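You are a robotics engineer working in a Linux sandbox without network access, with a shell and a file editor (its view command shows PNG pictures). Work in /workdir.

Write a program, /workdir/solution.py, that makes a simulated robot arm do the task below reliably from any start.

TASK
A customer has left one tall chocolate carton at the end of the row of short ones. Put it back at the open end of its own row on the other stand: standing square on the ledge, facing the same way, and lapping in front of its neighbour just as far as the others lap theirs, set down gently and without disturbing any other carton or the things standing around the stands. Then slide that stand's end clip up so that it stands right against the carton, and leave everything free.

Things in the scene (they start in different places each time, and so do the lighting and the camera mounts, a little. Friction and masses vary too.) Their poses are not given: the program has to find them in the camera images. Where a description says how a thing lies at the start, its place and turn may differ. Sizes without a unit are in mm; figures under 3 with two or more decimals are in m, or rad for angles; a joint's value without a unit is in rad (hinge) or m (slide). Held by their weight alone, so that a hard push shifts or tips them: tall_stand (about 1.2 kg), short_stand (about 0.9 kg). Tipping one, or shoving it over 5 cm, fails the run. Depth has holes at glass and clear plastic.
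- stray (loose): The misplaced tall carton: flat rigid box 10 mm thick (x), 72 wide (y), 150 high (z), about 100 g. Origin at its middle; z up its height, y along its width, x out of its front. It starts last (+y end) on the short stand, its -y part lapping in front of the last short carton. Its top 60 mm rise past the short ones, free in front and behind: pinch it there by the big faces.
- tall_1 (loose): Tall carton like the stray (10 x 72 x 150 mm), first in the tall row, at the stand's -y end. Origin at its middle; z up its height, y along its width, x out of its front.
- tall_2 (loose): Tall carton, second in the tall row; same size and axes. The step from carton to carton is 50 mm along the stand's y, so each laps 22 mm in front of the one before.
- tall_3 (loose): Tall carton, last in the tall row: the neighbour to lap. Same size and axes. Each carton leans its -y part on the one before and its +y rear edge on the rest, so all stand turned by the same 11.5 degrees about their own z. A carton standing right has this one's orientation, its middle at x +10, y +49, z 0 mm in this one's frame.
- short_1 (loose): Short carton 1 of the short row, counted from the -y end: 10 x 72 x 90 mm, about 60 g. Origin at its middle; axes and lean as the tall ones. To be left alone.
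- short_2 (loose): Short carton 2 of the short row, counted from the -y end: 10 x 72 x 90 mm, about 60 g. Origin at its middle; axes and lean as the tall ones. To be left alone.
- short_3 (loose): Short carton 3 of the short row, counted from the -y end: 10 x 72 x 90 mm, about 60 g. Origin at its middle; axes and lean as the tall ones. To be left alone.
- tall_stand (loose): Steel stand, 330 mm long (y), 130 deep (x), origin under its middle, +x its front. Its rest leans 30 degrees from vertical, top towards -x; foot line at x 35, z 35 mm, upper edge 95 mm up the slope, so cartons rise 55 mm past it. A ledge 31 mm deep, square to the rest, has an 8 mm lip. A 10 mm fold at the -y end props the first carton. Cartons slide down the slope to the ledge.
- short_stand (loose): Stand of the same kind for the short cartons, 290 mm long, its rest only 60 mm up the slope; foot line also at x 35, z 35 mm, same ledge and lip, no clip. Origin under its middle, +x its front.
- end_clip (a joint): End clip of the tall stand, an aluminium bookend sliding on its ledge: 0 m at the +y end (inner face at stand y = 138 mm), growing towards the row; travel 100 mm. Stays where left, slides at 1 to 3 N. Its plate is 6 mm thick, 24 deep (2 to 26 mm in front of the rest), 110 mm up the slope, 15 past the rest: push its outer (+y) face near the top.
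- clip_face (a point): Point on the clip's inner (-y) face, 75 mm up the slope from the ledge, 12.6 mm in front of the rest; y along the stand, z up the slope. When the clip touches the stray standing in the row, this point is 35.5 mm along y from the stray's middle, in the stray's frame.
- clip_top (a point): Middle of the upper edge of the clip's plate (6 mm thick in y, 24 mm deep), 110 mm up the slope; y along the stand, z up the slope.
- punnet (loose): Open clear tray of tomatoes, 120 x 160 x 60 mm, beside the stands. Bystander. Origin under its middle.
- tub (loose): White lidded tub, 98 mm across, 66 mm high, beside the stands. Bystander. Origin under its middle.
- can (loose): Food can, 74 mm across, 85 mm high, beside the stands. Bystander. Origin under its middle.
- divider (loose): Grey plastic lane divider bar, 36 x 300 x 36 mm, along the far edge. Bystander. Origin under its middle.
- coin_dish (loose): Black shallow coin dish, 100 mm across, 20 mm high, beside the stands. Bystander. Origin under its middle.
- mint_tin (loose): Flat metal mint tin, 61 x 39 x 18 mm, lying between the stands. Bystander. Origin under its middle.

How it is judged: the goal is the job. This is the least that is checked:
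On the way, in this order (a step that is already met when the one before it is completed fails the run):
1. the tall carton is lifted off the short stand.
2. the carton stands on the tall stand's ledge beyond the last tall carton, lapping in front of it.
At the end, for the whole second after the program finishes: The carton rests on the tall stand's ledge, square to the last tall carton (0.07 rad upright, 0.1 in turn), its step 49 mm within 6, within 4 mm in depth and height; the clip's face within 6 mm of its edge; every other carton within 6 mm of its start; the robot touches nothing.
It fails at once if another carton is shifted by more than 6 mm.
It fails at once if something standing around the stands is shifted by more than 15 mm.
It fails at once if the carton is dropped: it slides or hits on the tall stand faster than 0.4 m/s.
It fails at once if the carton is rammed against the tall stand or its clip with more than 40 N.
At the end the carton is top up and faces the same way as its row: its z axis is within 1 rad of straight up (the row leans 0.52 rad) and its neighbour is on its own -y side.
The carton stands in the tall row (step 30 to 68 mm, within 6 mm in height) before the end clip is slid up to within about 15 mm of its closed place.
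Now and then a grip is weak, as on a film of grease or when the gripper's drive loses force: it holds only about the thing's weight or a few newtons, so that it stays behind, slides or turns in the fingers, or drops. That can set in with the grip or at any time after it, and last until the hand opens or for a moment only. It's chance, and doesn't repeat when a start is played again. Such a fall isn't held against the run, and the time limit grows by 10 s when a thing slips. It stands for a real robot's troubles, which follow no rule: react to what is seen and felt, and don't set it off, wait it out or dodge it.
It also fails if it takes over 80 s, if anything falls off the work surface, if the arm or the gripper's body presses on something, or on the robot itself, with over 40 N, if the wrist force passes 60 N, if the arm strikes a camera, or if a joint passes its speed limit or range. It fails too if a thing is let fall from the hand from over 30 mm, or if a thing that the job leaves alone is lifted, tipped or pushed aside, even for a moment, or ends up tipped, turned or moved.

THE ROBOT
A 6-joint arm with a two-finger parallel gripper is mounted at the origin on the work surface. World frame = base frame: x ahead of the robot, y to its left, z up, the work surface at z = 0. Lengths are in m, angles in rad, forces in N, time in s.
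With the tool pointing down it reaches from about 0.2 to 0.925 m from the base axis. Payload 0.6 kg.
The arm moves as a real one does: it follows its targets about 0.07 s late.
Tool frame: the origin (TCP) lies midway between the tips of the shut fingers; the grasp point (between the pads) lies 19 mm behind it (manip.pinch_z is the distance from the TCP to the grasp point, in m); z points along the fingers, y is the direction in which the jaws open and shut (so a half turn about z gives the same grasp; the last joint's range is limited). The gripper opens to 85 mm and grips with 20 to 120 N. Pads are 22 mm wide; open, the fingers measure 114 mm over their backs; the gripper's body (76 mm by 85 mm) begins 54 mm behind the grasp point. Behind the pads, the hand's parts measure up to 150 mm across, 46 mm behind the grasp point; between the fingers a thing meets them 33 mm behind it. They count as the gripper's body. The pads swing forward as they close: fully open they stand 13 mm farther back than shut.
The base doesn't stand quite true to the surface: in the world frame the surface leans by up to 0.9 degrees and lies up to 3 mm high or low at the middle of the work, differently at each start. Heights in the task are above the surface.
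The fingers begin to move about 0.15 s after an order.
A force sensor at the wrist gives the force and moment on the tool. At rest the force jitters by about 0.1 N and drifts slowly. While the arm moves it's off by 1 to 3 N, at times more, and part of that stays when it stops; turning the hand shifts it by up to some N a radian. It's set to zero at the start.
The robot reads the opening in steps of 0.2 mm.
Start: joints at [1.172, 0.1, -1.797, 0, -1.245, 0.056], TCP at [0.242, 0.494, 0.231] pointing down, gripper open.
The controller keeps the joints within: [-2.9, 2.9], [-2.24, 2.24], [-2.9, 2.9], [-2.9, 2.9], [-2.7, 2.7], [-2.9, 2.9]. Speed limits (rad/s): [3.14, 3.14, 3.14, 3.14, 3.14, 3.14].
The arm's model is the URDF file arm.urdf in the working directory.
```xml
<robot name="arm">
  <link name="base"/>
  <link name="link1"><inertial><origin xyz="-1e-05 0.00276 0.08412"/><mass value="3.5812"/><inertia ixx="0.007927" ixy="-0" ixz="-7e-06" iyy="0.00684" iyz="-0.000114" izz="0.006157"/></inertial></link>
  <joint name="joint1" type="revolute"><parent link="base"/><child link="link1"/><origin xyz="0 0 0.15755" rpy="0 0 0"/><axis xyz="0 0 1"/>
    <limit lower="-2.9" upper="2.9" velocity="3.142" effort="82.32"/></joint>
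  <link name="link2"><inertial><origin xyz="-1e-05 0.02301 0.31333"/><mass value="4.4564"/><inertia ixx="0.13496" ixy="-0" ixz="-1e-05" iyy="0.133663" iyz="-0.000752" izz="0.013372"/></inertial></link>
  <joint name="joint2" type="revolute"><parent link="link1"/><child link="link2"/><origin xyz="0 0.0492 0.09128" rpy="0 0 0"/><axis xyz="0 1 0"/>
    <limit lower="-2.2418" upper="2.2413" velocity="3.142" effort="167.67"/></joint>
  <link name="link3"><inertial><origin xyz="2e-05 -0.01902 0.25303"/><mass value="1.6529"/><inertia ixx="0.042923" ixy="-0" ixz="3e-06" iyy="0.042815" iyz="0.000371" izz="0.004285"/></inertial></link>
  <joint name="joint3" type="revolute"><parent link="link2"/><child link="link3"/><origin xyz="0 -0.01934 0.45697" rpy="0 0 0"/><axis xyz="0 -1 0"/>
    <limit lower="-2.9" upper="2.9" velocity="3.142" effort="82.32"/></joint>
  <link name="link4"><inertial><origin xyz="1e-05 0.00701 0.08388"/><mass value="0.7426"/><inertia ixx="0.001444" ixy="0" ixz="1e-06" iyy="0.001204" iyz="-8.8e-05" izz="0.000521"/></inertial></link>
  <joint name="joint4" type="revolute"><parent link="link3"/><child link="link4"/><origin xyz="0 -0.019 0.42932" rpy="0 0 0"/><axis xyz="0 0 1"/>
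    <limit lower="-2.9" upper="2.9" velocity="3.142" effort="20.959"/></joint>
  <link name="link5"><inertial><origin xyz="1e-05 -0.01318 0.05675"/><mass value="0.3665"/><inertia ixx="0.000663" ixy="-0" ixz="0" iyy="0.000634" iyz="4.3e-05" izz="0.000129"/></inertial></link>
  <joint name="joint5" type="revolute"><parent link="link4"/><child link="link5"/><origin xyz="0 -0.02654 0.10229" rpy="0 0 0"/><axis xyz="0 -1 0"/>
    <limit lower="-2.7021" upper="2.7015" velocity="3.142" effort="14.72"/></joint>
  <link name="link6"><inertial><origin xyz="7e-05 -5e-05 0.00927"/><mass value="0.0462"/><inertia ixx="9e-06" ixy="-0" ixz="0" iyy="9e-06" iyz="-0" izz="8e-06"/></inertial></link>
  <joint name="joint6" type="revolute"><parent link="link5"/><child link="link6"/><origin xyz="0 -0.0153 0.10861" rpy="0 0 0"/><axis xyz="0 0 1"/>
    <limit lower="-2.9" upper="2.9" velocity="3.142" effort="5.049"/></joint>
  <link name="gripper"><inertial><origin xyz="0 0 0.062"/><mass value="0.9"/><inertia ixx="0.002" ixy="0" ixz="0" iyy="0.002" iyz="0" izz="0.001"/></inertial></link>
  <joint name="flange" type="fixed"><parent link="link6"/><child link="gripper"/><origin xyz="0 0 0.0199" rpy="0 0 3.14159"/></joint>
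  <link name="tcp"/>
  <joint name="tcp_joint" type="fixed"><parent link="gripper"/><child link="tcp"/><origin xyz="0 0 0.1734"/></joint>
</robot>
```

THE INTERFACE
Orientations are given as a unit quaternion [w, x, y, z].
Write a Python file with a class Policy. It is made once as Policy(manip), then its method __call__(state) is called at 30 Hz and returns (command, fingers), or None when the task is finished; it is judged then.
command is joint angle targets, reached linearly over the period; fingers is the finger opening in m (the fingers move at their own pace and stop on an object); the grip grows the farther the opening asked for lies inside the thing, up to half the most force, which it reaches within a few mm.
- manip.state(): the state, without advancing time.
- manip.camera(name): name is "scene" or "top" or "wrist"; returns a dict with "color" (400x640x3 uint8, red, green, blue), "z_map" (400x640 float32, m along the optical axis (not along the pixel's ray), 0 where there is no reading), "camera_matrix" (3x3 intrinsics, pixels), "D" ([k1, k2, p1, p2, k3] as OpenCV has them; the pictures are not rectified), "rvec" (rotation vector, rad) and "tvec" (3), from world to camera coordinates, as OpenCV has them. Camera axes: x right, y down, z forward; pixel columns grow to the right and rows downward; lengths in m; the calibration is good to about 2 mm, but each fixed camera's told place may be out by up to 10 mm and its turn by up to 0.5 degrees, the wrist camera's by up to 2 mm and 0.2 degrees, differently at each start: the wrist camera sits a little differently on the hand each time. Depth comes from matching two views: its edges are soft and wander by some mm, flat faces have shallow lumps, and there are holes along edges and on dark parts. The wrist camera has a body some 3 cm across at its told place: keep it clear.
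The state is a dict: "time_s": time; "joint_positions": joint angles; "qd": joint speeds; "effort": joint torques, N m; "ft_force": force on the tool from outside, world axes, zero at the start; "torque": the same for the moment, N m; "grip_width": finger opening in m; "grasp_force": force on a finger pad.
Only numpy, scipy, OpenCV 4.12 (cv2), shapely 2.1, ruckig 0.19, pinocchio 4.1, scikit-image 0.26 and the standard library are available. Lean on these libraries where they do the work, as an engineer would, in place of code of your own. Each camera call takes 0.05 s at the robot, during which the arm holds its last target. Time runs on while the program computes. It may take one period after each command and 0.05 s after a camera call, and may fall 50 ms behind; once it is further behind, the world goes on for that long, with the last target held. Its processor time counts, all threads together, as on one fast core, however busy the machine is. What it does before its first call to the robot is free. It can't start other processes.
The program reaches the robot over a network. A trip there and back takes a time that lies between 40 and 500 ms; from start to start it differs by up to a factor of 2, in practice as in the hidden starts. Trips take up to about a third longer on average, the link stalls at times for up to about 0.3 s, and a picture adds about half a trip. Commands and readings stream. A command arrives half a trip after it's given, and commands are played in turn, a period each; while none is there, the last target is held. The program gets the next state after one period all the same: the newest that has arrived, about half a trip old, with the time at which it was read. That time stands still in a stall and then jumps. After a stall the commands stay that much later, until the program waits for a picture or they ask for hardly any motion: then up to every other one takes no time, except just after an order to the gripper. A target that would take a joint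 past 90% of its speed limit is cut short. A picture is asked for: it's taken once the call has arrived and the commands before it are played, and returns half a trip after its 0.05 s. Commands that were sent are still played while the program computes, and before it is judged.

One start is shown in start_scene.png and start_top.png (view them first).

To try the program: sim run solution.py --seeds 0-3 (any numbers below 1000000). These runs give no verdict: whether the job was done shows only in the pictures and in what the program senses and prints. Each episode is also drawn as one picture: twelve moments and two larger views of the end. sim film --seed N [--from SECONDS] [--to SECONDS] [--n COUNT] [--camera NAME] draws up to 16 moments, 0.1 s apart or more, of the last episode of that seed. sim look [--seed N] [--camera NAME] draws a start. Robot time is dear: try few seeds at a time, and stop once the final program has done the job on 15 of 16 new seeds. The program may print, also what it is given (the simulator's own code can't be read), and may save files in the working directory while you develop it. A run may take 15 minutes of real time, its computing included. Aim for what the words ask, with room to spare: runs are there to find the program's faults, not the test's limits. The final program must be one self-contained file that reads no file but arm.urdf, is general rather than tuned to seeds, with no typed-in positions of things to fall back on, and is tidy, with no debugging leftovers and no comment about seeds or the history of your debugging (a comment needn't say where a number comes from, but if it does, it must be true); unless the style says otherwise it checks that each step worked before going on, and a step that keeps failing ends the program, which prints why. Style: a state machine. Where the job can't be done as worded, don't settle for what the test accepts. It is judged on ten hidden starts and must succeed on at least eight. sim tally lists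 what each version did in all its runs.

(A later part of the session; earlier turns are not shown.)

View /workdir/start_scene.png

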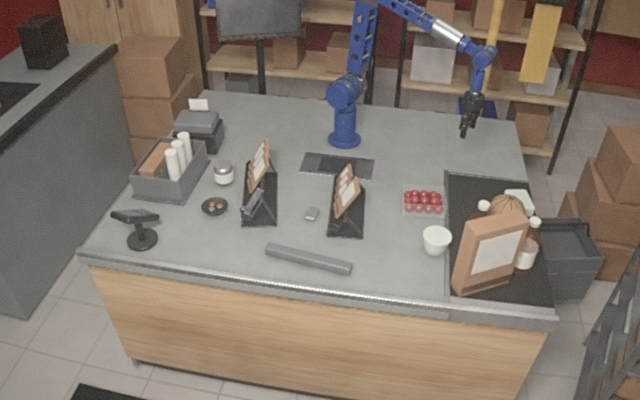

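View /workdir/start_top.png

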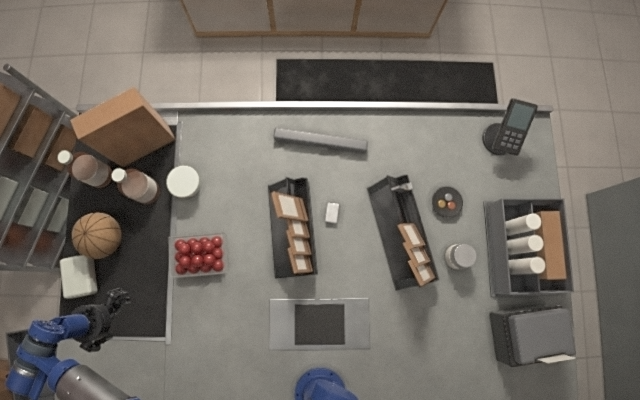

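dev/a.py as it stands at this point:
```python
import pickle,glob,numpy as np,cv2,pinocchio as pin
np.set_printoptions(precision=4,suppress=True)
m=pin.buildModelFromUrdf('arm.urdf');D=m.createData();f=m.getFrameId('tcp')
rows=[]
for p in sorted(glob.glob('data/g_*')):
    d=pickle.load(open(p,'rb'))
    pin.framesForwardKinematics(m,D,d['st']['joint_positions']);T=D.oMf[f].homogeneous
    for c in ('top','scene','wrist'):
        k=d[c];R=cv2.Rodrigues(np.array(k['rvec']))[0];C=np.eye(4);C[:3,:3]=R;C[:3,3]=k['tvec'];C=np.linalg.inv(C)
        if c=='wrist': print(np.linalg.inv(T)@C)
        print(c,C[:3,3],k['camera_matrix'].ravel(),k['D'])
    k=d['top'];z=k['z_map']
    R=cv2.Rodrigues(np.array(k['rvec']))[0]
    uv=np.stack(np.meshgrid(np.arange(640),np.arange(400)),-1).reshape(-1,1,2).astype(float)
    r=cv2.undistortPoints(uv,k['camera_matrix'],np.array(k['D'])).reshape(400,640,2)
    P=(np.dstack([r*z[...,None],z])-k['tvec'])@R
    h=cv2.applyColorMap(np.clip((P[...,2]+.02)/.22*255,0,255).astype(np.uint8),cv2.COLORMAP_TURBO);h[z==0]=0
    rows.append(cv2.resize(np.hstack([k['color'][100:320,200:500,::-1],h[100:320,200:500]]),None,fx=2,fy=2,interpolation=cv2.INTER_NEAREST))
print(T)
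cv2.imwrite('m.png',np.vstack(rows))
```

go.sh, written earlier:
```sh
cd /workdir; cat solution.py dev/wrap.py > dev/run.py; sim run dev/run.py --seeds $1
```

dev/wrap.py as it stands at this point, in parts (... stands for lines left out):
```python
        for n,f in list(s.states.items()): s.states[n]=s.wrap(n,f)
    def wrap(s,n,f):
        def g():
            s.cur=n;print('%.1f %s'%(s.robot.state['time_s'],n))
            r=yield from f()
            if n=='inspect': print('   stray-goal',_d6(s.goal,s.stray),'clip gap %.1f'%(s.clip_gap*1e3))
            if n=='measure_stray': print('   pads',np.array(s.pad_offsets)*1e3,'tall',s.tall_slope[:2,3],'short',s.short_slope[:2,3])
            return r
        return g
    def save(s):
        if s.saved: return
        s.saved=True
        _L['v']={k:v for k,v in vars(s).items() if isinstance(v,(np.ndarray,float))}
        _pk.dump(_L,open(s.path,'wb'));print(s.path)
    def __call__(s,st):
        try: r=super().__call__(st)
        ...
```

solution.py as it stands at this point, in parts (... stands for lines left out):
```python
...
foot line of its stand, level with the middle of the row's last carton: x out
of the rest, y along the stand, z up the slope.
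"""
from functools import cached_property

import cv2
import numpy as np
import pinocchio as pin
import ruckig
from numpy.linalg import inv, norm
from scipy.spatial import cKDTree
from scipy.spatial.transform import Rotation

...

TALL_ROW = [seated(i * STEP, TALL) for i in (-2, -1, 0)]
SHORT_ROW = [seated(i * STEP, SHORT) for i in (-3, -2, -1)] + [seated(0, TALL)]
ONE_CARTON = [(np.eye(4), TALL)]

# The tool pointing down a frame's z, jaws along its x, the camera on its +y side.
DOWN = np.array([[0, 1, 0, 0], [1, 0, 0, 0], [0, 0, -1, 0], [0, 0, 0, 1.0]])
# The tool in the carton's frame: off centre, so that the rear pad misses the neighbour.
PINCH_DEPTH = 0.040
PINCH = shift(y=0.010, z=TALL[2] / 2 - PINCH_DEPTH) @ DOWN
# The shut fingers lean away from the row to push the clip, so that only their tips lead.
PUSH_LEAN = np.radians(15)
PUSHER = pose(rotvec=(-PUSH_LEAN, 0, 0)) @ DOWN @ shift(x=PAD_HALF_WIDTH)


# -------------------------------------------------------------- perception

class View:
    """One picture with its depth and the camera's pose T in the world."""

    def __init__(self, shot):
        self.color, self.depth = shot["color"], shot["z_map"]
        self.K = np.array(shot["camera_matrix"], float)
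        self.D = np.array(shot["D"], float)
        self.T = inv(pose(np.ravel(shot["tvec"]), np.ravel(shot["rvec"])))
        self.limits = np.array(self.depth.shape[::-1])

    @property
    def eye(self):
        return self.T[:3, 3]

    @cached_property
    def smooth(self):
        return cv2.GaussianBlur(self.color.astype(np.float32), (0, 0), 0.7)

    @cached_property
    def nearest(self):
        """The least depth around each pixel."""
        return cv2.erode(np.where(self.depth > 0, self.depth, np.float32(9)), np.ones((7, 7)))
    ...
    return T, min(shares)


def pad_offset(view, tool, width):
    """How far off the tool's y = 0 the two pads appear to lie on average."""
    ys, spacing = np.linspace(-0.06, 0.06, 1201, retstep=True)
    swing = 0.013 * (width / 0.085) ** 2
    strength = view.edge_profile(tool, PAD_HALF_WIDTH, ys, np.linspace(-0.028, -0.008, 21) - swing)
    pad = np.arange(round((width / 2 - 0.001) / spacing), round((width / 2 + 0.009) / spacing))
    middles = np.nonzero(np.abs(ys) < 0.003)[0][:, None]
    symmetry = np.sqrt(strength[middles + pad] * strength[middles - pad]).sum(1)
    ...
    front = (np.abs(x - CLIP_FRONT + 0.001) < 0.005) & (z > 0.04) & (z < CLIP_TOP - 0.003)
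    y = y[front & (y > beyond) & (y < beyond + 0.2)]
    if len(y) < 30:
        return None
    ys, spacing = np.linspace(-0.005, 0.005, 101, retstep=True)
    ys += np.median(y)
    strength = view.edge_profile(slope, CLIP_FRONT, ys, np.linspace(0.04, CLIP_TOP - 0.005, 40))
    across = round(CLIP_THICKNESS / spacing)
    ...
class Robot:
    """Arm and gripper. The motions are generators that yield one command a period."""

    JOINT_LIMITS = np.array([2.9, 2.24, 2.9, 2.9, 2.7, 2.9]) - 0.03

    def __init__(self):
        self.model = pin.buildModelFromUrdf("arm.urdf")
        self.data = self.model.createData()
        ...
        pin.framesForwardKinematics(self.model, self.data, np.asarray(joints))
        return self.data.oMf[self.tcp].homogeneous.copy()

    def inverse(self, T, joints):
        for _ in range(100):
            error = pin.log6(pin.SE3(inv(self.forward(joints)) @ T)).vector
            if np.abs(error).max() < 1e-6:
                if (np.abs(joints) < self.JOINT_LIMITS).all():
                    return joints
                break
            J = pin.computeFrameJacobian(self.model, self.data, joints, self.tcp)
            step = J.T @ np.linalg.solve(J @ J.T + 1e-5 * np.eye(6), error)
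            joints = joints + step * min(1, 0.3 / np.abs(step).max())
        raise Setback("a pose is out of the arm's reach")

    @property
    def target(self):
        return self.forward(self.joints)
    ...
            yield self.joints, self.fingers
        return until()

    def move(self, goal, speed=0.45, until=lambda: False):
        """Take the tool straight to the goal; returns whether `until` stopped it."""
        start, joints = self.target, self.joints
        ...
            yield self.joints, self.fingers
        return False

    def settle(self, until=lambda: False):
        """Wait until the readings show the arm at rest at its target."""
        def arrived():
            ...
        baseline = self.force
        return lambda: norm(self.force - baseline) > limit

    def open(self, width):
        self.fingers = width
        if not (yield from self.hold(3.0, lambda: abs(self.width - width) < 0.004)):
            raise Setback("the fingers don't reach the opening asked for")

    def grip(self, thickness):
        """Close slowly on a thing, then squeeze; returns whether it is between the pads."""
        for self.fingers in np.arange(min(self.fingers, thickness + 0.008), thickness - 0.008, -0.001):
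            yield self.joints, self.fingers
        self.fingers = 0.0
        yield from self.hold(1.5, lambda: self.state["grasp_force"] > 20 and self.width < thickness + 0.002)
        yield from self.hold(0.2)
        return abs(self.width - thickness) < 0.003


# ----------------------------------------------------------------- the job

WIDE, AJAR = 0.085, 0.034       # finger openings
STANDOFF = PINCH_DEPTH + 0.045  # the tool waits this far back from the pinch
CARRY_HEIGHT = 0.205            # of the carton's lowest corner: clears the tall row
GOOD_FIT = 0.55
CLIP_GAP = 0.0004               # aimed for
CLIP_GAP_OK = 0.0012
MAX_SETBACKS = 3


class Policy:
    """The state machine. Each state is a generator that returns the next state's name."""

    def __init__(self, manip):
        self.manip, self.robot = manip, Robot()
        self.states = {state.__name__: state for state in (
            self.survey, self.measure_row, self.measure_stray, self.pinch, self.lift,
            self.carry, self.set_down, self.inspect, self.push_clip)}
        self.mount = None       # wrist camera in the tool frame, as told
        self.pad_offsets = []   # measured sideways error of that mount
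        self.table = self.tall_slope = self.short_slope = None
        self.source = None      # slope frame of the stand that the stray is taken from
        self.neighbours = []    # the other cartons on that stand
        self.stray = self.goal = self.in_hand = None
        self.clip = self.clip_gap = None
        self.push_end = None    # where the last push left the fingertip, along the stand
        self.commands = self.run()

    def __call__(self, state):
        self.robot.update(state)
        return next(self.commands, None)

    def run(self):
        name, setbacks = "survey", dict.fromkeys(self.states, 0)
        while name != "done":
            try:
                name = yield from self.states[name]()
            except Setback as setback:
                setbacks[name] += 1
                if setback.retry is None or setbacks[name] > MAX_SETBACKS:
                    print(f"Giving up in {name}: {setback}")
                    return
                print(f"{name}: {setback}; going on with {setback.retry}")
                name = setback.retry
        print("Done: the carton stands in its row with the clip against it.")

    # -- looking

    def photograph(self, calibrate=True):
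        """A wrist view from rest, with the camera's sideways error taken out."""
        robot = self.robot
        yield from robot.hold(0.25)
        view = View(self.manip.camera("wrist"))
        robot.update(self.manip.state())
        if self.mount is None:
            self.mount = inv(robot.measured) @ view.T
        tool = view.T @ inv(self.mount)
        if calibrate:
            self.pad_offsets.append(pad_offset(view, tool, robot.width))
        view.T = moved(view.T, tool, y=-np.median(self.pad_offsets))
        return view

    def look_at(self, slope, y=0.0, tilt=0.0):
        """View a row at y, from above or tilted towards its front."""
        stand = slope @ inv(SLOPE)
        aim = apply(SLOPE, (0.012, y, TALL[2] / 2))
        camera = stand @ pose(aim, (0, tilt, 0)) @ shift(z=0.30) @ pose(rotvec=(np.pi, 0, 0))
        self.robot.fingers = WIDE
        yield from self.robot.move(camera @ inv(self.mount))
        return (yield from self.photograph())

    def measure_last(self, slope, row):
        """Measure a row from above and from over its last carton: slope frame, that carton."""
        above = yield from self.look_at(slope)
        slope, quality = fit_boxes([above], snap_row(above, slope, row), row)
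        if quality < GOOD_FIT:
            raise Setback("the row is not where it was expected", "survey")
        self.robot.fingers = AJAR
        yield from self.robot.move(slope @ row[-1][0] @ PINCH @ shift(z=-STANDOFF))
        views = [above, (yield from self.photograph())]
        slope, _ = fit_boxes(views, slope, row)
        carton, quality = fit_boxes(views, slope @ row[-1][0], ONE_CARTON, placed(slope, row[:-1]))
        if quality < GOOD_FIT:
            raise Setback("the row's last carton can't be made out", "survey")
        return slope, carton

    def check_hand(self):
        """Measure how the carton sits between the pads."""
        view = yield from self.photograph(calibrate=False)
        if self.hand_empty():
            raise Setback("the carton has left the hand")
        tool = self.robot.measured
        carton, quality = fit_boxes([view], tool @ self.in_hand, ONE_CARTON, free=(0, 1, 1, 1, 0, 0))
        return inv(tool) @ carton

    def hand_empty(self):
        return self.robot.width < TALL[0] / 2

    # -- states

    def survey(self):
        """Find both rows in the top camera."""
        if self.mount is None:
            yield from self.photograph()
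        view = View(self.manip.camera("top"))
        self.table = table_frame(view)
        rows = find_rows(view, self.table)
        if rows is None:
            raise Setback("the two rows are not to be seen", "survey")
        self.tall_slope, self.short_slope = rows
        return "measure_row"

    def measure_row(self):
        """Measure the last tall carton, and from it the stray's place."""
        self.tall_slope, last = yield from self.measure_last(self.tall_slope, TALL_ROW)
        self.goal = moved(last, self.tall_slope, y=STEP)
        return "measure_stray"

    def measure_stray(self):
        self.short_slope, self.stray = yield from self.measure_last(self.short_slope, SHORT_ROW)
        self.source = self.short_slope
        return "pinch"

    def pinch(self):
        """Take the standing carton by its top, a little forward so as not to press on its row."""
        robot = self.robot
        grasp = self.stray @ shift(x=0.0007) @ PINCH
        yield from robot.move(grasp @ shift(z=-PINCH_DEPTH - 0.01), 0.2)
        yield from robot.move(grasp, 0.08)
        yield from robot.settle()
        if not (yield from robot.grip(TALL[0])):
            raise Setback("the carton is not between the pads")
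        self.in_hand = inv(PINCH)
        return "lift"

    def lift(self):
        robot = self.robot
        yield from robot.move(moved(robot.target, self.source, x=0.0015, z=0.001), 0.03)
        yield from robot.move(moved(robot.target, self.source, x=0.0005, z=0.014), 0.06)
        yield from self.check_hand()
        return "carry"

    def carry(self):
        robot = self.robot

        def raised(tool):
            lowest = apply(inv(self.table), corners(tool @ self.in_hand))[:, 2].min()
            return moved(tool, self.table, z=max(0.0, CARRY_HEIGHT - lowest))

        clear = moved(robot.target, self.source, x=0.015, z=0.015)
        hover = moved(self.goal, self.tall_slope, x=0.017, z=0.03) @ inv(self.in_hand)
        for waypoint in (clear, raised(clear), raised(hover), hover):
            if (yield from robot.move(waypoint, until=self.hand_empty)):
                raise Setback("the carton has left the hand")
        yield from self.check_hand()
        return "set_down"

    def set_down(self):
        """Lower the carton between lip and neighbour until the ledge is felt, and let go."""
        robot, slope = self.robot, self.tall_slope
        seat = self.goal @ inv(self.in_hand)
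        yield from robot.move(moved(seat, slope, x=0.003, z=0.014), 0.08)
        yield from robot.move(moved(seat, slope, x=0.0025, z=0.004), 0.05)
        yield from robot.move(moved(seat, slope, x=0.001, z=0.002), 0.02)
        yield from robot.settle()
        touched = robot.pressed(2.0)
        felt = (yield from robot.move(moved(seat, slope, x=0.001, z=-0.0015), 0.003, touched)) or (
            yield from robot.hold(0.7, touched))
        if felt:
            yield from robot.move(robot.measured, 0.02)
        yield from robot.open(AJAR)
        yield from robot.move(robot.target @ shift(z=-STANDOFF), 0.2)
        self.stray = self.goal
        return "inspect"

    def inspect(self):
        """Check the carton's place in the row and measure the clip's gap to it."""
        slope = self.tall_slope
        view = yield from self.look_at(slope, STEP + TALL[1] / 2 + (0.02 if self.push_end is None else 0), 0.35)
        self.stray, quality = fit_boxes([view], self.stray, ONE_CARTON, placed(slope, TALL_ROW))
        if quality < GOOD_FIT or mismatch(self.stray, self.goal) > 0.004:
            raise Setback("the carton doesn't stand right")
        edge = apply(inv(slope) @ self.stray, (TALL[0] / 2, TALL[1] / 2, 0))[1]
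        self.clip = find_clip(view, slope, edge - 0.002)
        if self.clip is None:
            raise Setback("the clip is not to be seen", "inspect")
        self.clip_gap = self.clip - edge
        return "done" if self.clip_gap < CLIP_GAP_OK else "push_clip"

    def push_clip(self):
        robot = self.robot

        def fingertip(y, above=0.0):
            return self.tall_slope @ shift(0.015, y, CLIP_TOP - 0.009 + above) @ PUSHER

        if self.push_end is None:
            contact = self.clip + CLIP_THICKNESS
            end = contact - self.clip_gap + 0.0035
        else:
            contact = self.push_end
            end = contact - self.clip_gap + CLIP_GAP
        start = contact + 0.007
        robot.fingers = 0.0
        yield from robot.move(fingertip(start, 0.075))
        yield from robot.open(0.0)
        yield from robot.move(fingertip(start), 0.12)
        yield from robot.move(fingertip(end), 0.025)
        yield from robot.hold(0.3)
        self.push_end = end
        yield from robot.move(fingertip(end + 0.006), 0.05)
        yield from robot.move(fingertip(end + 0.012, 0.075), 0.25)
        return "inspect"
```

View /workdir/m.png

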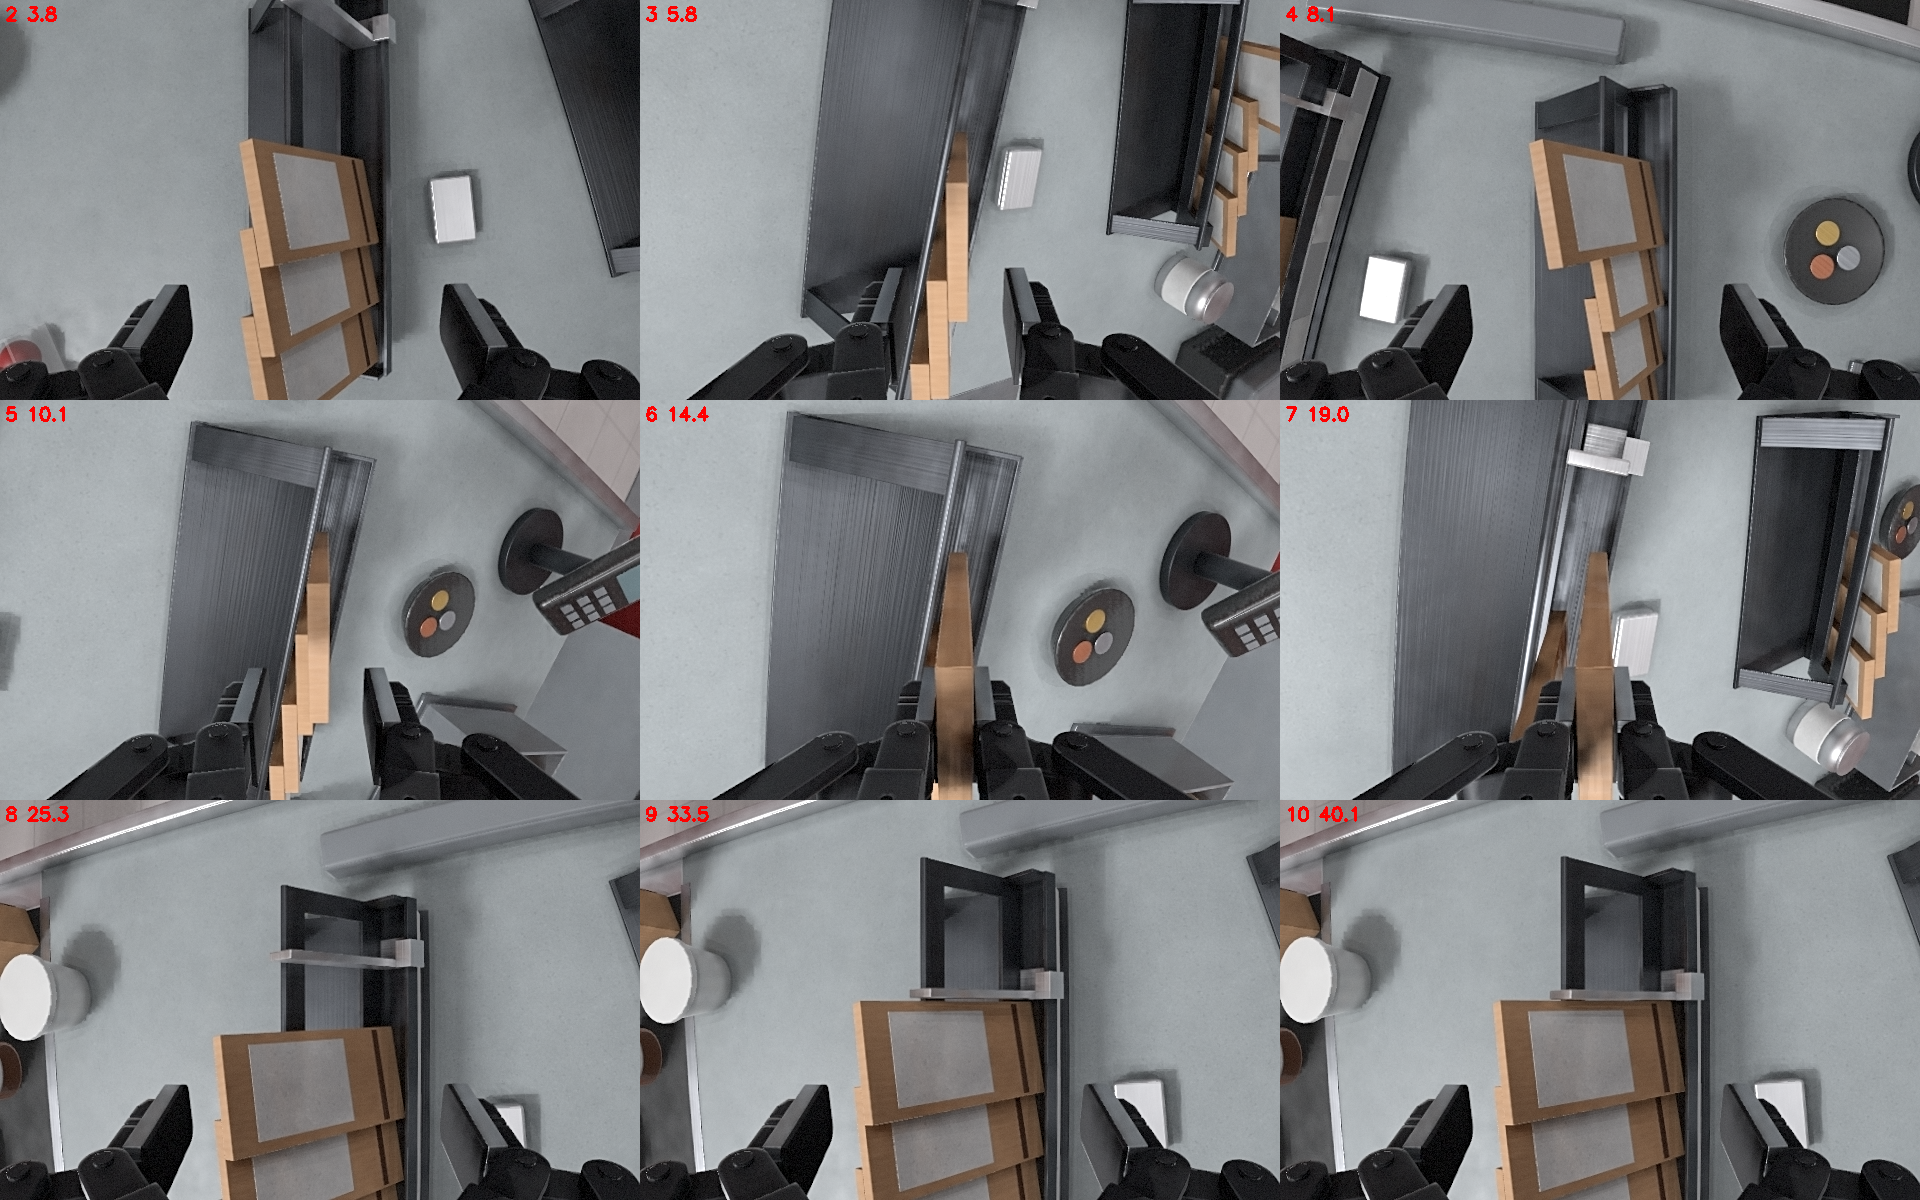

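```bash
cd /workdir; python3 - <<'E'
s=open('solution.py').read()
def rep(a,b):
    global s
    assert s.count(a)==1,a
    s=s.replace(a,b)
rep("from functools import cached_property\n","from functools import cached_property\nfrom typing import NamedTuple\n")
a=s.index("# The tool pointing down");b=s.index("# -------------------------------------------------------------- perception")
s=s[:a]+'''# The tool pointing down a frame's z, jaws along its x, the camera on its +y side.
DOWN = np.array([[0, 1, 0, 0], [1, 0, 0, 0], [0, 0, -1, 0], [0, 0, 0, 1.0]])
# The shut fingers lean away from the row to push the clip, so that only their tips lead.
PUSHER = pose(rotvec=(-np.radians(15), 0, 0)) @ DOWN @ shift(x=PAD_HALF_WIDTH)
WIDE, AJAR = 0.085, 0.034  # finger openings


def pad_setback(width):
    """About how far the fingertips stand behind the TCP at an opening."""
    return 0.013 * (width / WIDE) ** 2


class Grip(NamedTuple):
    """A way to hold the carton."""
    tool: np.ndarray  # the tool in the carton's frame
    thickness: float  # of the carton between the pads
    opening: float    # to come and go with
    play: tuple       # the shifts and turns of the carton in which it can slip


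def pinch(y=0.010):
    """By the big faces from the top; off centre, so that the rear pad misses the neighbour."""
    return Grip(shift(y=y, z=TALL[2] / 2 - 0.040) @ DOWN, TALL[0], AJAR, (0, 1, 1, 1, 0, 0))


def span(z):
    """Across the width from the front, the fingertips just short of the carton's back."""
    x = 0.0025 - TALL[0] / 2 - pad_setback(TALL[1])
    return Grip(pose((x, 0, z), (0, -np.pi / 2, 0)), TALL[1], WIDE, (1, 0, 1, 0, 1, 0))


'''+s[b:]
rep('''    swing = 0.013 * (width / 0.085) ** 2
    strength = view.edge_profile(tool, PAD_HALF_WIDTH, ys, np.linspace(-0.028, -0.008, 21) - swing)
''','''    zs = np.linspace(-0.028, -0.008, 21) - pad_setback(width)
    strength = view.edge_profile(tool, PAD_HALF_WIDTH, ys, zs)
''')
rep('''def pad_offset(''','''def fit_held(view, expected, grip):
    """Pose of the carton in the hand, allowing for slides and turns between the pads."""
    carton, quality = fit_boxes([view], expected, ONE_CARTON, free=grip.play)
    if quality > 0.85 and mismatch(carton, expected) < SLIP:
        return carton, quality
    tool = expected @ grip.tool
    slips = [pose(rotvec=(0, turn, 0)) @ shift(z=slide)
             for slide in (0.0, 0.012, 0.024) for turn in (-0.15, 0.0, 0.15, 0.3)]
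    return max((fit_boxes([view], tool @ slip @ inv(grip.tool), ONE_CARTON, free=grip.play)
                for slip in slips), key=lambda fit: fit[1])


def largest_blob(mask, least):
    """Mask of the largest connected patch, or None if it has fewer pixels than `least`."""
    _, labels, stats, _ = cv2.connectedComponentsWithStats(np.uint8(mask))
    areas = stats[1:, cv2.CC_STAT_AREA]
    return labels == 1 + areas.argmax() if len(areas) and areas.max() >= least else None


def find_loose(view, near, others):
    """Rough pose of a carton lying anyhow near a point, apart from the other boxes, or None."""
    rows, cols = np.nonzero(view.cardboard & (view.depth > 0))
    points = view.lift(rows, cols)
    keep = norm(points - near, axis=1) < 0.16
    for T, size in others:
        keep &= (np.abs(apply(inv(T), points)) > size / 2 + 0.003).any(1)
    mask = np.zeros(view.depth.shape, np.uint8)
    mask[rows[keep], cols[keep]] = 1
    mask = cv2.morphologyEx(mask, cv2.MORPH_CLOSE, np.ones((3, 3)))
    blob = largest_blob(cv2.morphologyEx(mask, cv2.MORPH_OPEN, np.ones((5, 5))), 1500)
    if blob is None:
        return None
    face = points = view.cloud(blob, stride=2)
    for tolerance in (0.008, 0.005, 0.003, 0.003):
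        middle = face.mean(0)
        axes = np.linalg.svd(face - middle, full_matrices=False)[2]
        face = points[np.abs((points - middle) @ axes[2]) < tolerance]
    box = cv2.boxPoints(cv2.minAreaRect(np.float32((face - middle) @ axes[:2].T))) @ axes[:2] + middle
    long_side = max(box[1] - box[0], box[2] - box[1], key=norm)
    x, z = axes[2] * np.sign(axes[2] @ (view.eye - middle)), long_side / norm(long_side)
    T = pose(box.mean(0) - x * TALL[0] / 2)
    T[:3, :3] = np.c_[x, np.cross(z, x), z]
    if label_share(view, T @ HALF_TURN) > label_share(view, T):
        return T @ HALF_TURN
    return T


def label_share(view, carton):
    """Share of the upper front that shows the grey label: near 1 only if front and top are right."""
    Y, Z = np.meshgrid(np.linspace(-0.015, 0.02, 8), np.linspace(0.033, 0.048, 4))
    patch = apply(carton, np.dstack([np.full(Y.shape, TALL[0] / 2), Y, Z]))
    return 1 - view.sample(np.float32(view.cardboard), patch).mean()


def has_room(view, carton, grip):
    """Whether the open fingers, the hand and its camera find room at a grip."""
    x, y, z = apply(inv(carton @ grip.tool), view.cloud(stride=2)).T
    aside = np.abs(y) - grip.opening / 2
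    fingers = (np.abs(x) < 0.016) & (aside > 0) & (aside < 0.018) & (z < -pad_setback(grip.opening))
    hand = (np.abs(x) < 0.045) & (np.abs(y) < 0.08) & (z < -0.055)
    camera = (np.abs(x - 0.078) < 0.025) & (np.abs(y) < 0.025) & (z < -0.115)
    return np.sum((fingers | hand | camera) & (z > -0.16)) < 10


def pad_offset(''')
rep("ONE_CARTON = [(np.eye(4), TALL)]\n","""ONE_CARTON = [(np.eye(4), TALL)]
HALF_TURN = pose(rotvec=(np.pi, 0, 0))
SLIP = 0.004  # a held carton that is farther than this from where it was taken has slipped
""")
a=s.index("    def move(self, goal");b=s.index("    def settle(")
s=s[:a]+'''    def plan(self, goal, speed, spin):
        """Joint targets along a straight line, with an extra spin about the tool's z."""
        start = self.target
        travel, turn = goal[:3, 3] - start[:3, 3], rotvec_of(inv(start) @ goal)
        length = max(norm(travel), 0.35 * norm(turn + (0, 0, spin)), 1e-5)
        request, timing = ruckig.InputParameter(1), ruckig.Trajectory(1)
        request.current_position, request.target_position = [0.0], [length]
        request.max_velocity, request.max_acceleration, request.max_jerk = [speed], [1.0], [5.0]
        ruckig.Ruckig(1).calculate(request, timing)
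        path = [self.joints]
        for tick in range(1, int(timing.duration / PERIOD) + 2):
            share = timing.at_time(min(tick * PERIOD, timing.duration))[0][0] / length
            T = pose(share * travel) @ start @ pose(rotvec=share * turn) @ pose(rotvec=(0, 0, share * spin))
            path.append(self.inverse(T, path[-1]))
            if path[-1] is None:
                return None
        stretch = max(1.0, np.abs(np.diff(path, axis=0)).max() / PERIOD / self.JOINT_SPEED)
        ticks = np.linspace(0, len(path) - 1, int(np.ceil((len(path) - 1) * stretch)) + 1)
        return make_interp_spline(range(len(path)), path, k=1)(ticks[1:])

    def move(self, goal, speed=0.45, until=lambda: False):
        """Take the tool straight to the goal; returns whether `until` stopped it."""
        path = self.plan(goal, speed, 0.0)
        if path is None and norm(rotvec_of(inv(self.target) @ goal)) > 1.0:
            path = self.plan(goal, speed, -2 * np.pi * np.sign(self.joints[5]))
        if path is None:
            raise Setback("a pose is out of the arm's reach")
        for joints in path:
            if until():
                return True
            self.joints = joints
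            yield self.joints, self.fingers
        return False

    def advance(self, goal, speed, retry):
        """Move to the goal and come to rest; back out again if something is in the way."""
        start, blocked = self.target, self.pressed(12.0)
        if (yield from self.move(goal, speed, blocked)) or (yield from self.settle(blocked)):
            yield from self.move(start, 0.1)
            raise Setback("something is in the way", retry)

'''+s[b:]
rep('''                if (np.abs(joints) < self.JOINT_LIMITS).all():
                    return joints
                break
''','''                return joints if (np.abs(joints) < self.JOINT_LIMITS).all() else None
''')
rep('''        raise Setback("a pose is out of the arm's reach")

    @property''','''        return None

    @property''')
rep("    def inverse(self, T, joints):\n",'    def inverse(self, T, joints):\n        """The joints near the given ones that put the tool at T, or None."""\n')
rep("2.9]) - 0.03\n","2.9]) - 0.03\n    JOINT_SPEED = 2.0\n")
rep("from scipy.spatial import","from scipy.interpolate import make_interp_spline\nfrom scipy.spatial import")
a=s.index("    def open(self")
s=s[:a]+'''    def open(self, width):
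        self.fingers = width
        if not (yield from self.hold(3.0, lambda: abs(self.width - width) < 0.003)):
            raise Setback("the fingers don't reach the opening asked for")

    def close_on(self, thickness):
        """Close slowly on a thing, then squeeze; returns whether it is between the pads."""
        for self.fingers in np.linspace(thickness + 0.008, thickness - 0.008, 16):
            yield self.joints, self.fingers
        yield from self.hold(1.2, lambda: self.state["grasp_force"] > 20 and self.width < thickness + 0.002)
        yield from self.hold(0.2)
        return abs(self.width - thickness) < 0.003


# ----------------------------------------------------------------- the job

STANDOFF = 0.085       # the tool waits this far back from a grip
CARRY_HEIGHT = 0.205   # of the carton's lowest corner: clears the tall row
TRAVEL_HEIGHT = 0.26   # of the empty hand
GOOD_FIT = 0.55
SEATED = 0.0035        # a carton's corners may be this far from their places in the row
CLIP_GAPS = 0.004, 0.0004  # aimed for with the first push, and with later ones
CLIP_CLOSED = 0.0012
MAX_SETBACKS = 3       # for each state


class Policy:
    """The state machine. Each state is a generator that returns the next state's name.

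    survey > measure_row > measure_stray > grasp > lift > carry > set_down > inspect,
    then push_clip > inspect until the clip is closed. A carton that has slipped or
    fallen is taken up again by way of relocate, after search if it may be anywhere.
    """

    def __init__(self, manip):
        self.manip, self.robot = manip, Robot()
        self.states = {state.__name__: state for state in (
            self.survey, self.measure_row, self.measure_stray, self.grasp, self.lift, self.carry,
            self.set_down, self.inspect, self.push_clip, self.search, self.relocate)}
        self.home = self.mount = None  # the tool at the start; the wrist camera on it, as told
        self.pad_offsets = []          # measured sideways error of that mount
        self.overview = self.table = self.tall_slope = self.short_slope = None
        self.stray = self.goal = None  # where the carton last stood free, and where it belongs
        self.grip = self.in_hand = None
        self.clip = self.clip_gap = None
        self.pushes = []               # where each push left the fingertip, along the stand
        self.commands = self.run()

    def __call__(self, state):
        self.robot.update(state)
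        return next(self.commands, None)

    def run(self):
        name, setbacks = "survey", dict.fromkeys(self.states, 0)
        while name != "done":
            try:
                name = yield from self.states[name]()
            except Setback as setback:
                setbacks[name] += 1
                if setback.retry is None or setbacks[name] > MAX_SETBACKS:
                    print(f"Giving up in {name}: {setback}.")
                    return
                print(f"Setback in {name}: {setback}; going on with {setback.retry}.")
                name = setback.retry
        print("Done: the carton stands in its row with the clip against it.")

    # -- looking

    def photograph(self, calibrate=True):
        """A wrist view from rest, rid of the camera's sideways error; and the tool's pose in it."""
        robot = self.robot
        yield from robot.hold(0.25)
        view = View(self.manip.camera("wrist"))
        robot.update(self.manip.state())
        if self.mount is None:
            self.home, self.mount = robot.target, inv(robot.measured) @ view.T
        tool = view.T @ inv(self.mount)
        if calibrate:
            self.pad_offsets.append(pad_offset(view, tool, robot.width))
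        view.T = moved(view.T, tool, y=-np.median(self.pad_offsets))
        return view, tool

    def look_at(self, point, slope, tilt=0.0):
        """View a point from above, or tilted towards the front of a stand."""
        camera = pose(point) @ pose(rotvec=rotvec_of(slope @ inv(SLOPE))) @ pose(rotvec=(0, tilt, 0))
        self.robot.fingers = WIDE
        yield from self.robot.move(camera @ shift(z=0.30) @ HALF_TURN @ inv(self.mount))
        view, _ = yield from self.photograph()
        return view

    def look_from_top(self):
        """The top camera's view, with the arm out of the way."""
        if norm(self.robot.target - self.home) > 1e-3:
            yield from self.rise()
            yield from self.robot.move(self.home)
        return View(self.manip.camera("top"))

    def measure_last(self, slope, row):
        """Measure a row from above and from over its last carton: slope frame, that carton."""
        last = row[-1][0]
        above = yield from self.look_at(apply(slope, last[:3, 3]), slope)
        slope, quality = fit_boxes([above], snap_row(above, slope, row), row)
        if quality < GOOD_FIT:
            raise Setback("the row is not where it was expected", "survey")
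        self.robot.fingers = AJAR
        yield from self.robot.move(slope @ last @ pinch().tool @ shift(z=-STANDOFF))
        close, _ = yield from self.photograph()
        slope, _ = fit_boxes([above, close], slope, row)
        carton, quality = fit_boxes([above, close], slope @ last, ONE_CARTON, placed(slope, row[:-1]))
        if quality < GOOD_FIT:
            raise Setback("the row's last carton can't be made out", "survey")
        return slope, carton

    def other_cartons(self):
        return placed(self.tall_slope, TALL_ROW) + placed(self.short_slope, SHORT_ROW[:-1])

    def hand_empty(self):
        return self.robot.width < self.grip.thickness - 0.004

    def slipped(self):
        """Look at the carton in the hand; if it has moved, note how it sits now."""
        view, tool = yield from self.photograph(calibrate=False)
        carton, quality = fit_held(view, tool @ self.in_hand, self.grip)
        if self.hand_empty():
            yield from self.let_go()
            raise Setback("the carton has left the hand", "search")
        if quality < GOOD_FIT or mismatch(carton, tool @ self.in_hand) < SLIP:
            return False
        self.in_hand = inv(tool) @ carton
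        return True

    # -- moving

    def raised(self, T, lowest, height):
        """T moved up, if need be, until the lowest of the given points is at the height."""
        return moved(T, self.table, z=max(0.0, height - apply(inv(self.table), lowest)[..., 2].min()))

    def rise(self):
        tool = self.robot.target
        yield from self.robot.move(self.raised(tool, tool[:3, 3], TRAVEL_HEIGHT))

    def let_go(self):
        yield from self.robot.open(self.grip.opening)
        yield from self.robot.move(self.robot.target @ shift(z=-STANDOFF), 0.2)

    def lower_onto(self, seat, frame):
        """Creep down the frame's z, from just above the seat, until the support is felt."""
        robot = self.robot
        touched = robot.pressed(2.0)
        if (yield from robot.move(moved(seat, frame, z=-0.003), 0.004, touched)) or (
                yield from robot.hold(0.6, touched)):
            yield from robot.move(robot.measured, 0.02)

    # -- states

    def survey(self):
        """Find both rows with the top camera."""
        if self.mount is None:
            yield from self.photograph()
        self.overview = yield from self.look_from_top()
        self.table = table_frame(self.overview)
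        rows = find_rows(self.overview, self.table)
        if rows is None:
            raise Setback("the two rows are not to be seen", "survey")
        self.tall_slope, self.short_slope = rows
        return "measure_row"

    def measure_row(self):
        """Measure the last tall carton, and from it the stray's place."""
        self.tall_slope, last = yield from self.measure_last(self.tall_slope, TALL_ROW)
        self.goal = moved(last, self.tall_slope, y=STEP)
        return "measure_stray"

    def measure_stray(self):
        """Measure the stray on the short stand."""
        self.short_slope, self.stray = yield from self.measure_last(self.short_slope, SHORT_ROW)
        self.grip = pinch()
        return "grasp"

    def grasp(self):
        """Take the carton, a little towards its front so as not to press on what is behind it."""
        robot, grip = self.robot, self.grip
        tool = self.stray @ shift(x=0.0007) @ grip.tool
        yield from robot.open(grip.opening)
        yield from robot.move(tool @ shift(z=-0.05), 0.2)
        yield from robot.advance(tool, 0.06, "relocate")
        if not (yield from robot.close_on(grip.thickness)):
            yield from self.let_go()
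            raise Setback("the carton is not between the pads", "relocate")
        self.in_hand = inv(grip.tool)
        return "lift"

    def lift(self):
        """Lift the carton past the lip and see that it has come along; if not, put it back."""
        robot = self.robot
        yield from robot.move(moved(robot.target, self.table, z=0.004), 0.03)
        yield from robot.move(robot.target @ shift(z=-0.012), 0.06)
        if (yield from self.slipped()):
            yield from robot.move(self.stray @ shift(x=0.001, z=0.001) @ inv(self.in_hand), 0.03)
            yield from robot.settle()
            yield from self.let_go()
            raise Setback("the carton slips in the fingers", "relocate")
        return "carry"

    def carry(self):
        """Bring the carton over the rows to just above its place."""
        robot = self.robot
        hover = moved(self.goal, self.tall_slope, x=0.02, z=0.05) @ inv(self.in_hand)
        over = [self.raised(tool, corners(tool @ self.in_hand), CARRY_HEIGHT) for tool in (robot.target, hover)]
        for waypoint in over + [hover]:
            if (yield from robot.move(waypoint, until=self.hand_empty)):
                yield from self.let_go()
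                raise Setback("the carton has left the hand", "search")
        if (yield from self.slipped()):
            print("The carton has slipped in the fingers; allowing for it.")
        return "set_down"

    def set_down(self):
        """Lower the carton between lip and neighbour until it stands on the ledge, and let go."""
        robot, slope = self.robot, self.tall_slope
        seat = moved(self.goal, slope, x=0.001) @ inv(self.in_hand)
        blocked = robot.pressed(8.0)
        for x, z, speed in ((0.002, 0.014, 0.1), (0.0005, 0.0025, 0.04)):
            if (yield from robot.move(moved(seat, slope, x=x, z=z), speed, blocked)):
                break
        if (yield from robot.settle(blocked)):
            yield from robot.move(moved(robot.measured, slope, x=0.002, z=0.03), 0.1)
            yield from self.slipped()
            raise Setback("the carton meets something above the ledge", "set_down")
        yield from self.lower_onto(seat, slope)
        yield from self.let_go()
        self.stray = self.goal
        return "inspect"

    def inspect(self):
        """Check the carton's place in the row, and measure the clip's gap to it."""
        slope = self.tall_slope
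        if self.grip.thickness == TALL[1]:
            yield from self.rise()
        aim = apply(self.goal, (0, TALL[1] / 2 + (0.0 if self.pushes else 0.025), 0))
        view = yield from self.look_at(aim, slope, tilt=0.35)
        carton, quality = fit_boxes([view], self.stray, ONE_CARTON, self.other_cartons())
        if quality < GOOD_FIT or mismatch(carton, self.goal) > SEATED + (0.002 if self.pushes else 0):
            raise Setback("the carton doesn't stand right", None if self.pushes else "relocate")
        self.stray = carton
        edge = apply(inv(slope) @ carton, (TALL[0] / 2, TALL[1] / 2, 0))[1]
        self.clip = find_clip(view, slope, edge - 0.002)
        if self.clip is None:
            raise Setback("the clip is not to be seen", "inspect")
        self.clip_gap = self.clip - edge
        if self.clip_gap < CLIP_CLOSED:
            return "done"
        if len(self.pushes) >= len(CLIP_GAPS):
            raise Setback(f"the clip is still {self.clip_gap * 1000:.1f} mm off", "push_clip")
        return "push_clip"

    def push_clip(self):
        """Push the clip with the shut fingertips.

        The first push stops short. Where it leaves the clip tells how far the
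        fingertip is from where the camera puts it, and the next closes the gap.
        """
        robot = self.robot

        def fingertip(y, above=0.0):
            return self.tall_slope @ shift(0.015, y, CLIP_TOP - 0.009 + above) @ PUSHER

        contact, gap = self.clip + CLIP_THICKNESS, CLIP_GAPS[0]
        if self.pushes and abs(self.pushes[-1] - contact) < 0.005:
            contact, gap = self.pushes[-1], CLIP_GAPS[1]
        start, end = contact + 0.008, contact - max(0.0, self.clip_gap - gap)
        robot.fingers = 0.0
        yield from robot.move(fingertip(start, 0.075))
        yield from robot.open(0.0)
        yield from robot.move(fingertip(start, 0.02), 0.2)
        yield from robot.advance(fingertip(start), 0.06, "inspect")
        yield from robot.advance(fingertip(end), 0.025, "inspect")
        self.pushes.append(end)
        yield from robot.move(fingertip(end + 0.005), 0.05)
        yield from robot.move(fingertip(end + 0.012, 0.075), 0.25)
        return "inspect"

    def search(self):
        """Find a lost carton as the cardboard that the top camera did not see before."""
        view = yield from self.look_from_top()
        before = cv2.dilate(np.uint8(self.overview.cardboard), np.ones((3, 3))) > 0
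        fresh = np.uint8(view.cardboard & ~before & (view.depth > 0))
        blob = largest_blob(cv2.morphologyEx(fresh, cv2.MORPH_CLOSE, np.ones((9, 9))), 120)
        if blob is None:
            self.stray = self.short_slope @ SHORT_ROW[-1][0]
        else:
            self.stray = pose(np.median(view.cloud(blob), axis=0))
        return "relocate"

    def relocate(self):
        """Measure the carton near where it was last seen, and choose how to take it."""
        others = self.other_cartons()
        yield from self.rise()
        aim = self.stray[:3, 3].copy()
        aim[2] = max(aim[2], self.goal[2, 3])
        view = yield from self.look_at(aim, self.tall_slope, tilt=0.2)
        guesses = [self.stray, find_loose(view, self.stray[:3, 3], others)]
        carton, quality = max((fit_boxes([view], guess, ONE_CARTON, others) for guess in guesses
                               if guess is not None), key=lambda fit: fit[1])
        if quality < GOOD_FIT:
            raise Setback("the carton is not to be seen", "search")
        if label_share(view, carton) < 0.5:
            raise Setback("the carton lies on its face, and the hand can't turn it over")
        self.stray = carton
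        if mismatch(carton, self.goal) < SEATED:
            return "inspect"
        if carton[2, 2] > 0.6:
            lap = np.clip(apply(inv(carton), self.goal[:3, 3])[1], 0, 0.015)
            self.grip = pinch(0.010 + lap * (mismatch(carton, self.goal) < 0.05))
        else:
            grips = [grip for grip in map(span, (0.036, 0.055, -0.022)) if has_room(view, carton, grip)]
            if carton[2, 0] < 0.6 or not grips:
                raise Setback("the carton lies where the hand can't take it")
            self.grip = grips[0]
        standoff = carton @ self.grip.tool @ shift(z=-STANDOFF)
        yield from self.robot.move(self.raised(standoff, standoff[:3, 3], TRAVEL_HEIGHT - 0.03))
        yield from self.robot.move(standoff, 0.25)
        return "grasp"
'''
open('solution.py','w').write(s)
E
sed -i 's/^VERB=True/VERB=False/' dev/wrap.py
python3 - <<'E'
s=open('/workdir/dev/wrap.py').read()
s=s.replace("class _M:","""_fh=fit_held
def fit_held(v,e,g):
    c,q=_fh(v,e,g);print('   held',_d6(e,c),round(q,2));return c,q
class _M:""")
s=s.replace("s.cur=n;print('%.1f %s'%(s.robot.state['time_s'],n))","s.cur=n;s.t0=s.robot.state['time_s'];s.n0=len(_L['st']);s.hist.append('%.0f:%s'%(s.t0,n))")
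s=s.replace("s.cur='';","s.cur='';s.hist=[];")
s=s.replace("print(s.path)","print(' '.join(s.hist),s.path)")
s=s.replace("'clip gap %.1f'%(s.clip_gap*1e3))","""'clip gap %.1f'%(s.clip_gap*1e3),'row',_d6(s.tall_slope,_fit([s.lv],s.tall_slope,TALL_ROW,[(s.stray,TALL)])[0]))
            if n=='relocate': print('   relocated',s.stray[:3,3]*1e3,'up',s.stray[2,:3],'vs goal',_d6(s.goal,s.stray))""")
s=s.replace("    def save(s):","""    def look_at(s,*a,**k):
        s.lv=yield from super().look_at(*a,**k);return s.lv
    def save(s):""")
s=s.replace("'short',s.short_slope[:2,3])","'short',s.short_slope[:2,3],'minq %.2f'%min(f[3] for f in _L['fits']))")
open('/workdir/dev/wrap.py','w').write(s)
E
sh dev/go.sh 1-4
```

```text
seed 1: ran (42.65 s, 0.59 s of it while the program computed)
  peaks (forces smoothed over 0.04 s; joint_speed as a share of its limit): {'wrist_N': 9.07, 'joint_speed': 0.49}
  printed:
       pads [-0.8 -0.8 -0.9 -0.8 -0.9] tall [ 0.46 -0.18] short [0.52 0.06] minq 0.94
       held [-0.   2.2 -1.   0.4 -0.   0. ] 0.88
       held [ 0.   2.3 -0.9  0.4  0.  -0. ] 0.97
       stray-goal [ 0.3  1.5  0.3 -0.2  0.1  0.7] clip gap 55.6 row [ 0.2  0.1  0.7 -0.2  0.4  0.6]
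       stray-goal [ 0.4  1.3  0.2 -0.2  0.1  0.8] clip gap 2.2 row [ 0.3  0.2  0.4 -0.1  0.3  0.5]
       stray-goal [ 0.3  1.4  0.1 -0.1  0.1  0.6] clip gap 1.0 row [ 0.3  0.2  0.3 -0.1  0.3  0.4]
    Done: the carton stands in its row with the clip against it.
    0:survey 1:measure_row 6:measure_stray 10:grasp 13:lift 15:carry 18:set_down 22:inspect 24:push_clip 32:inspect 34:push_clip 39:inspect /workdir/data/r_1799214370971.pkl
seed 2: ran (46.26 s, 0.61 s of it while the program computed)
  peaks (forces smoothed over 0.04 s; joint_speed as a share of its limit): {'wrist_N': 11.73, 'joint_speed': 0.42}
  printed:
       pads [-2.7  0.7  0.8  0.7  0.8] tall [0.47 0.16] short [ 0.57 -0.32] minq 0.88
       held [-0.   1.8  0.7  0.   0.  -0. ] 0.88
       held [-0.   1.5  0.5  0.1 -0.  -0. ] 0.98
       stray-goal [-1.7  1.2  2.3 -0.1  0.1 -0.1] clip gap 53.4 row [-1.6  0.1 -5.7 -5.6 -1.1 -0.7]
       stray-goal [-1.8  0.9  2.2  0.   0.1 -0.2] clip gap 2.6 row [-1.9 -1.5  1.9 -1.9  0.   0.8]
       stray-goal [-1.8  0.8  2.2 -0.1  0.2 -0.2] clip gap 0.8 row [-2.1 -0.4  3.   0.7  0.6  0.3]
    Done: the carton stands in its row with the clip against it.
    0:survey 1:measure_row 6:measure_stray 11:grasp 14:lift 16:carry 21:set_down 25:inspect 27:push_clip 35:inspect 37:push_clip 42:inspect /workdir/data/r_1799214371021.pkl
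seed 3: ran (45.01 s, 0.72 s of it while the program computed)
  peaks (forces smoothed over 0.04 s; joint_speed as a share of its limit): {'wrist_N': 9.55, 'joint_speed': 0.57}
  printed:
       pads [-2.9  0.5  0.5  0.5  0.5] tall [ 0.38 -0.21] short [0.43 0.16] minq 0.94
       held [ 0.   1.   1.2  0.  -0.   0. ] 0.87
       held [0.  0.8 1.  0.2 0.  0. ] 0.97
       stray-goal [ 0.  -0.6  1.7  0.   0.3  0.2] clip gap 51.2 row [-0.2 -0.7  2.  -0.3  0.5  0. ]
       stray-goal [ 0.1 -0.9  1.4 -0.1  0.2 -0.2] clip gap 3.6 row [-0.3 -0.1  1.7 -0.1  0.5  0.3]
       stray-goal [ 0.1 -0.9  1.3 -0.2  0.1  0.1] clip gap 0.7 row [ 0.2  0.3  1.6  0.1  0.3 -0.2]
    Done: the carton stands in its row with the clip against it.
    0:survey 1:measure_row 6:measure_stray 11:grasp 14:lift 16:carry 20:set_down 24:inspect 26:push_clip 33:inspect 36:push_clip 41:inspect /workdir/data/r_1799214370962.pkl
seed 4: ran (43.28 s, 0.62 s of it while the program computed)
  peaks (forces smoothed over 0.04 s; joint_speed as a share of its limit): {'wrist_N': 8.58, 'joint_speed': 0.46}
  printed:
       pads [0.5 0.5 0.5 0.5 0.5] tall [0.47 0.21] short [ 0.5  -0.33] minq 0.97
       held [-0.   1.3 -0.5  0.1 -0.  -0. ] 0.87
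       held [ 0.   1.2 -0.4  0.3  0.   0. ] 1.0
       stray-goal [-0.9  1.2  0.9 -0.2  0.1  0.6] clip gap 51.0 row [ 0.3 -2.1  0.9 -0.8 -0.5 -1.2]
       stray-goal [-1.3  0.9  0.9 -0.1  0.1  0.7] clip gap 5.0 row [-0.8 -0.8  0.8 -0.2  0.   0.8]
       stray-goal [-1.3  0.9  0.9  0.   0.1  0.6] clip gap 0.4 row [-1.  -0.8  0.9 -0.2  0.2  0.7]
    Done: the carton stands in its row with the clip against it.
    0:survey 1:measure_row 5:measure_stray 10:grasp 13:lift 15:carry 19:set_down 23:inspect 25:push_clip 32:inspect 34:push_clip 40:inspect /workdir/data/r_1799214370972.pkl
seed 1 drawn, picture: /workdir/pics/film_11_1.png
seed 2 drawn, picture: /workdir/pics/film_11_2.png
seed 3 drawn, picture: /workdir/pics/film_11_3.png
seed 4 drawn, picture: /workdir/pics/film_11_4.png
4 run
```

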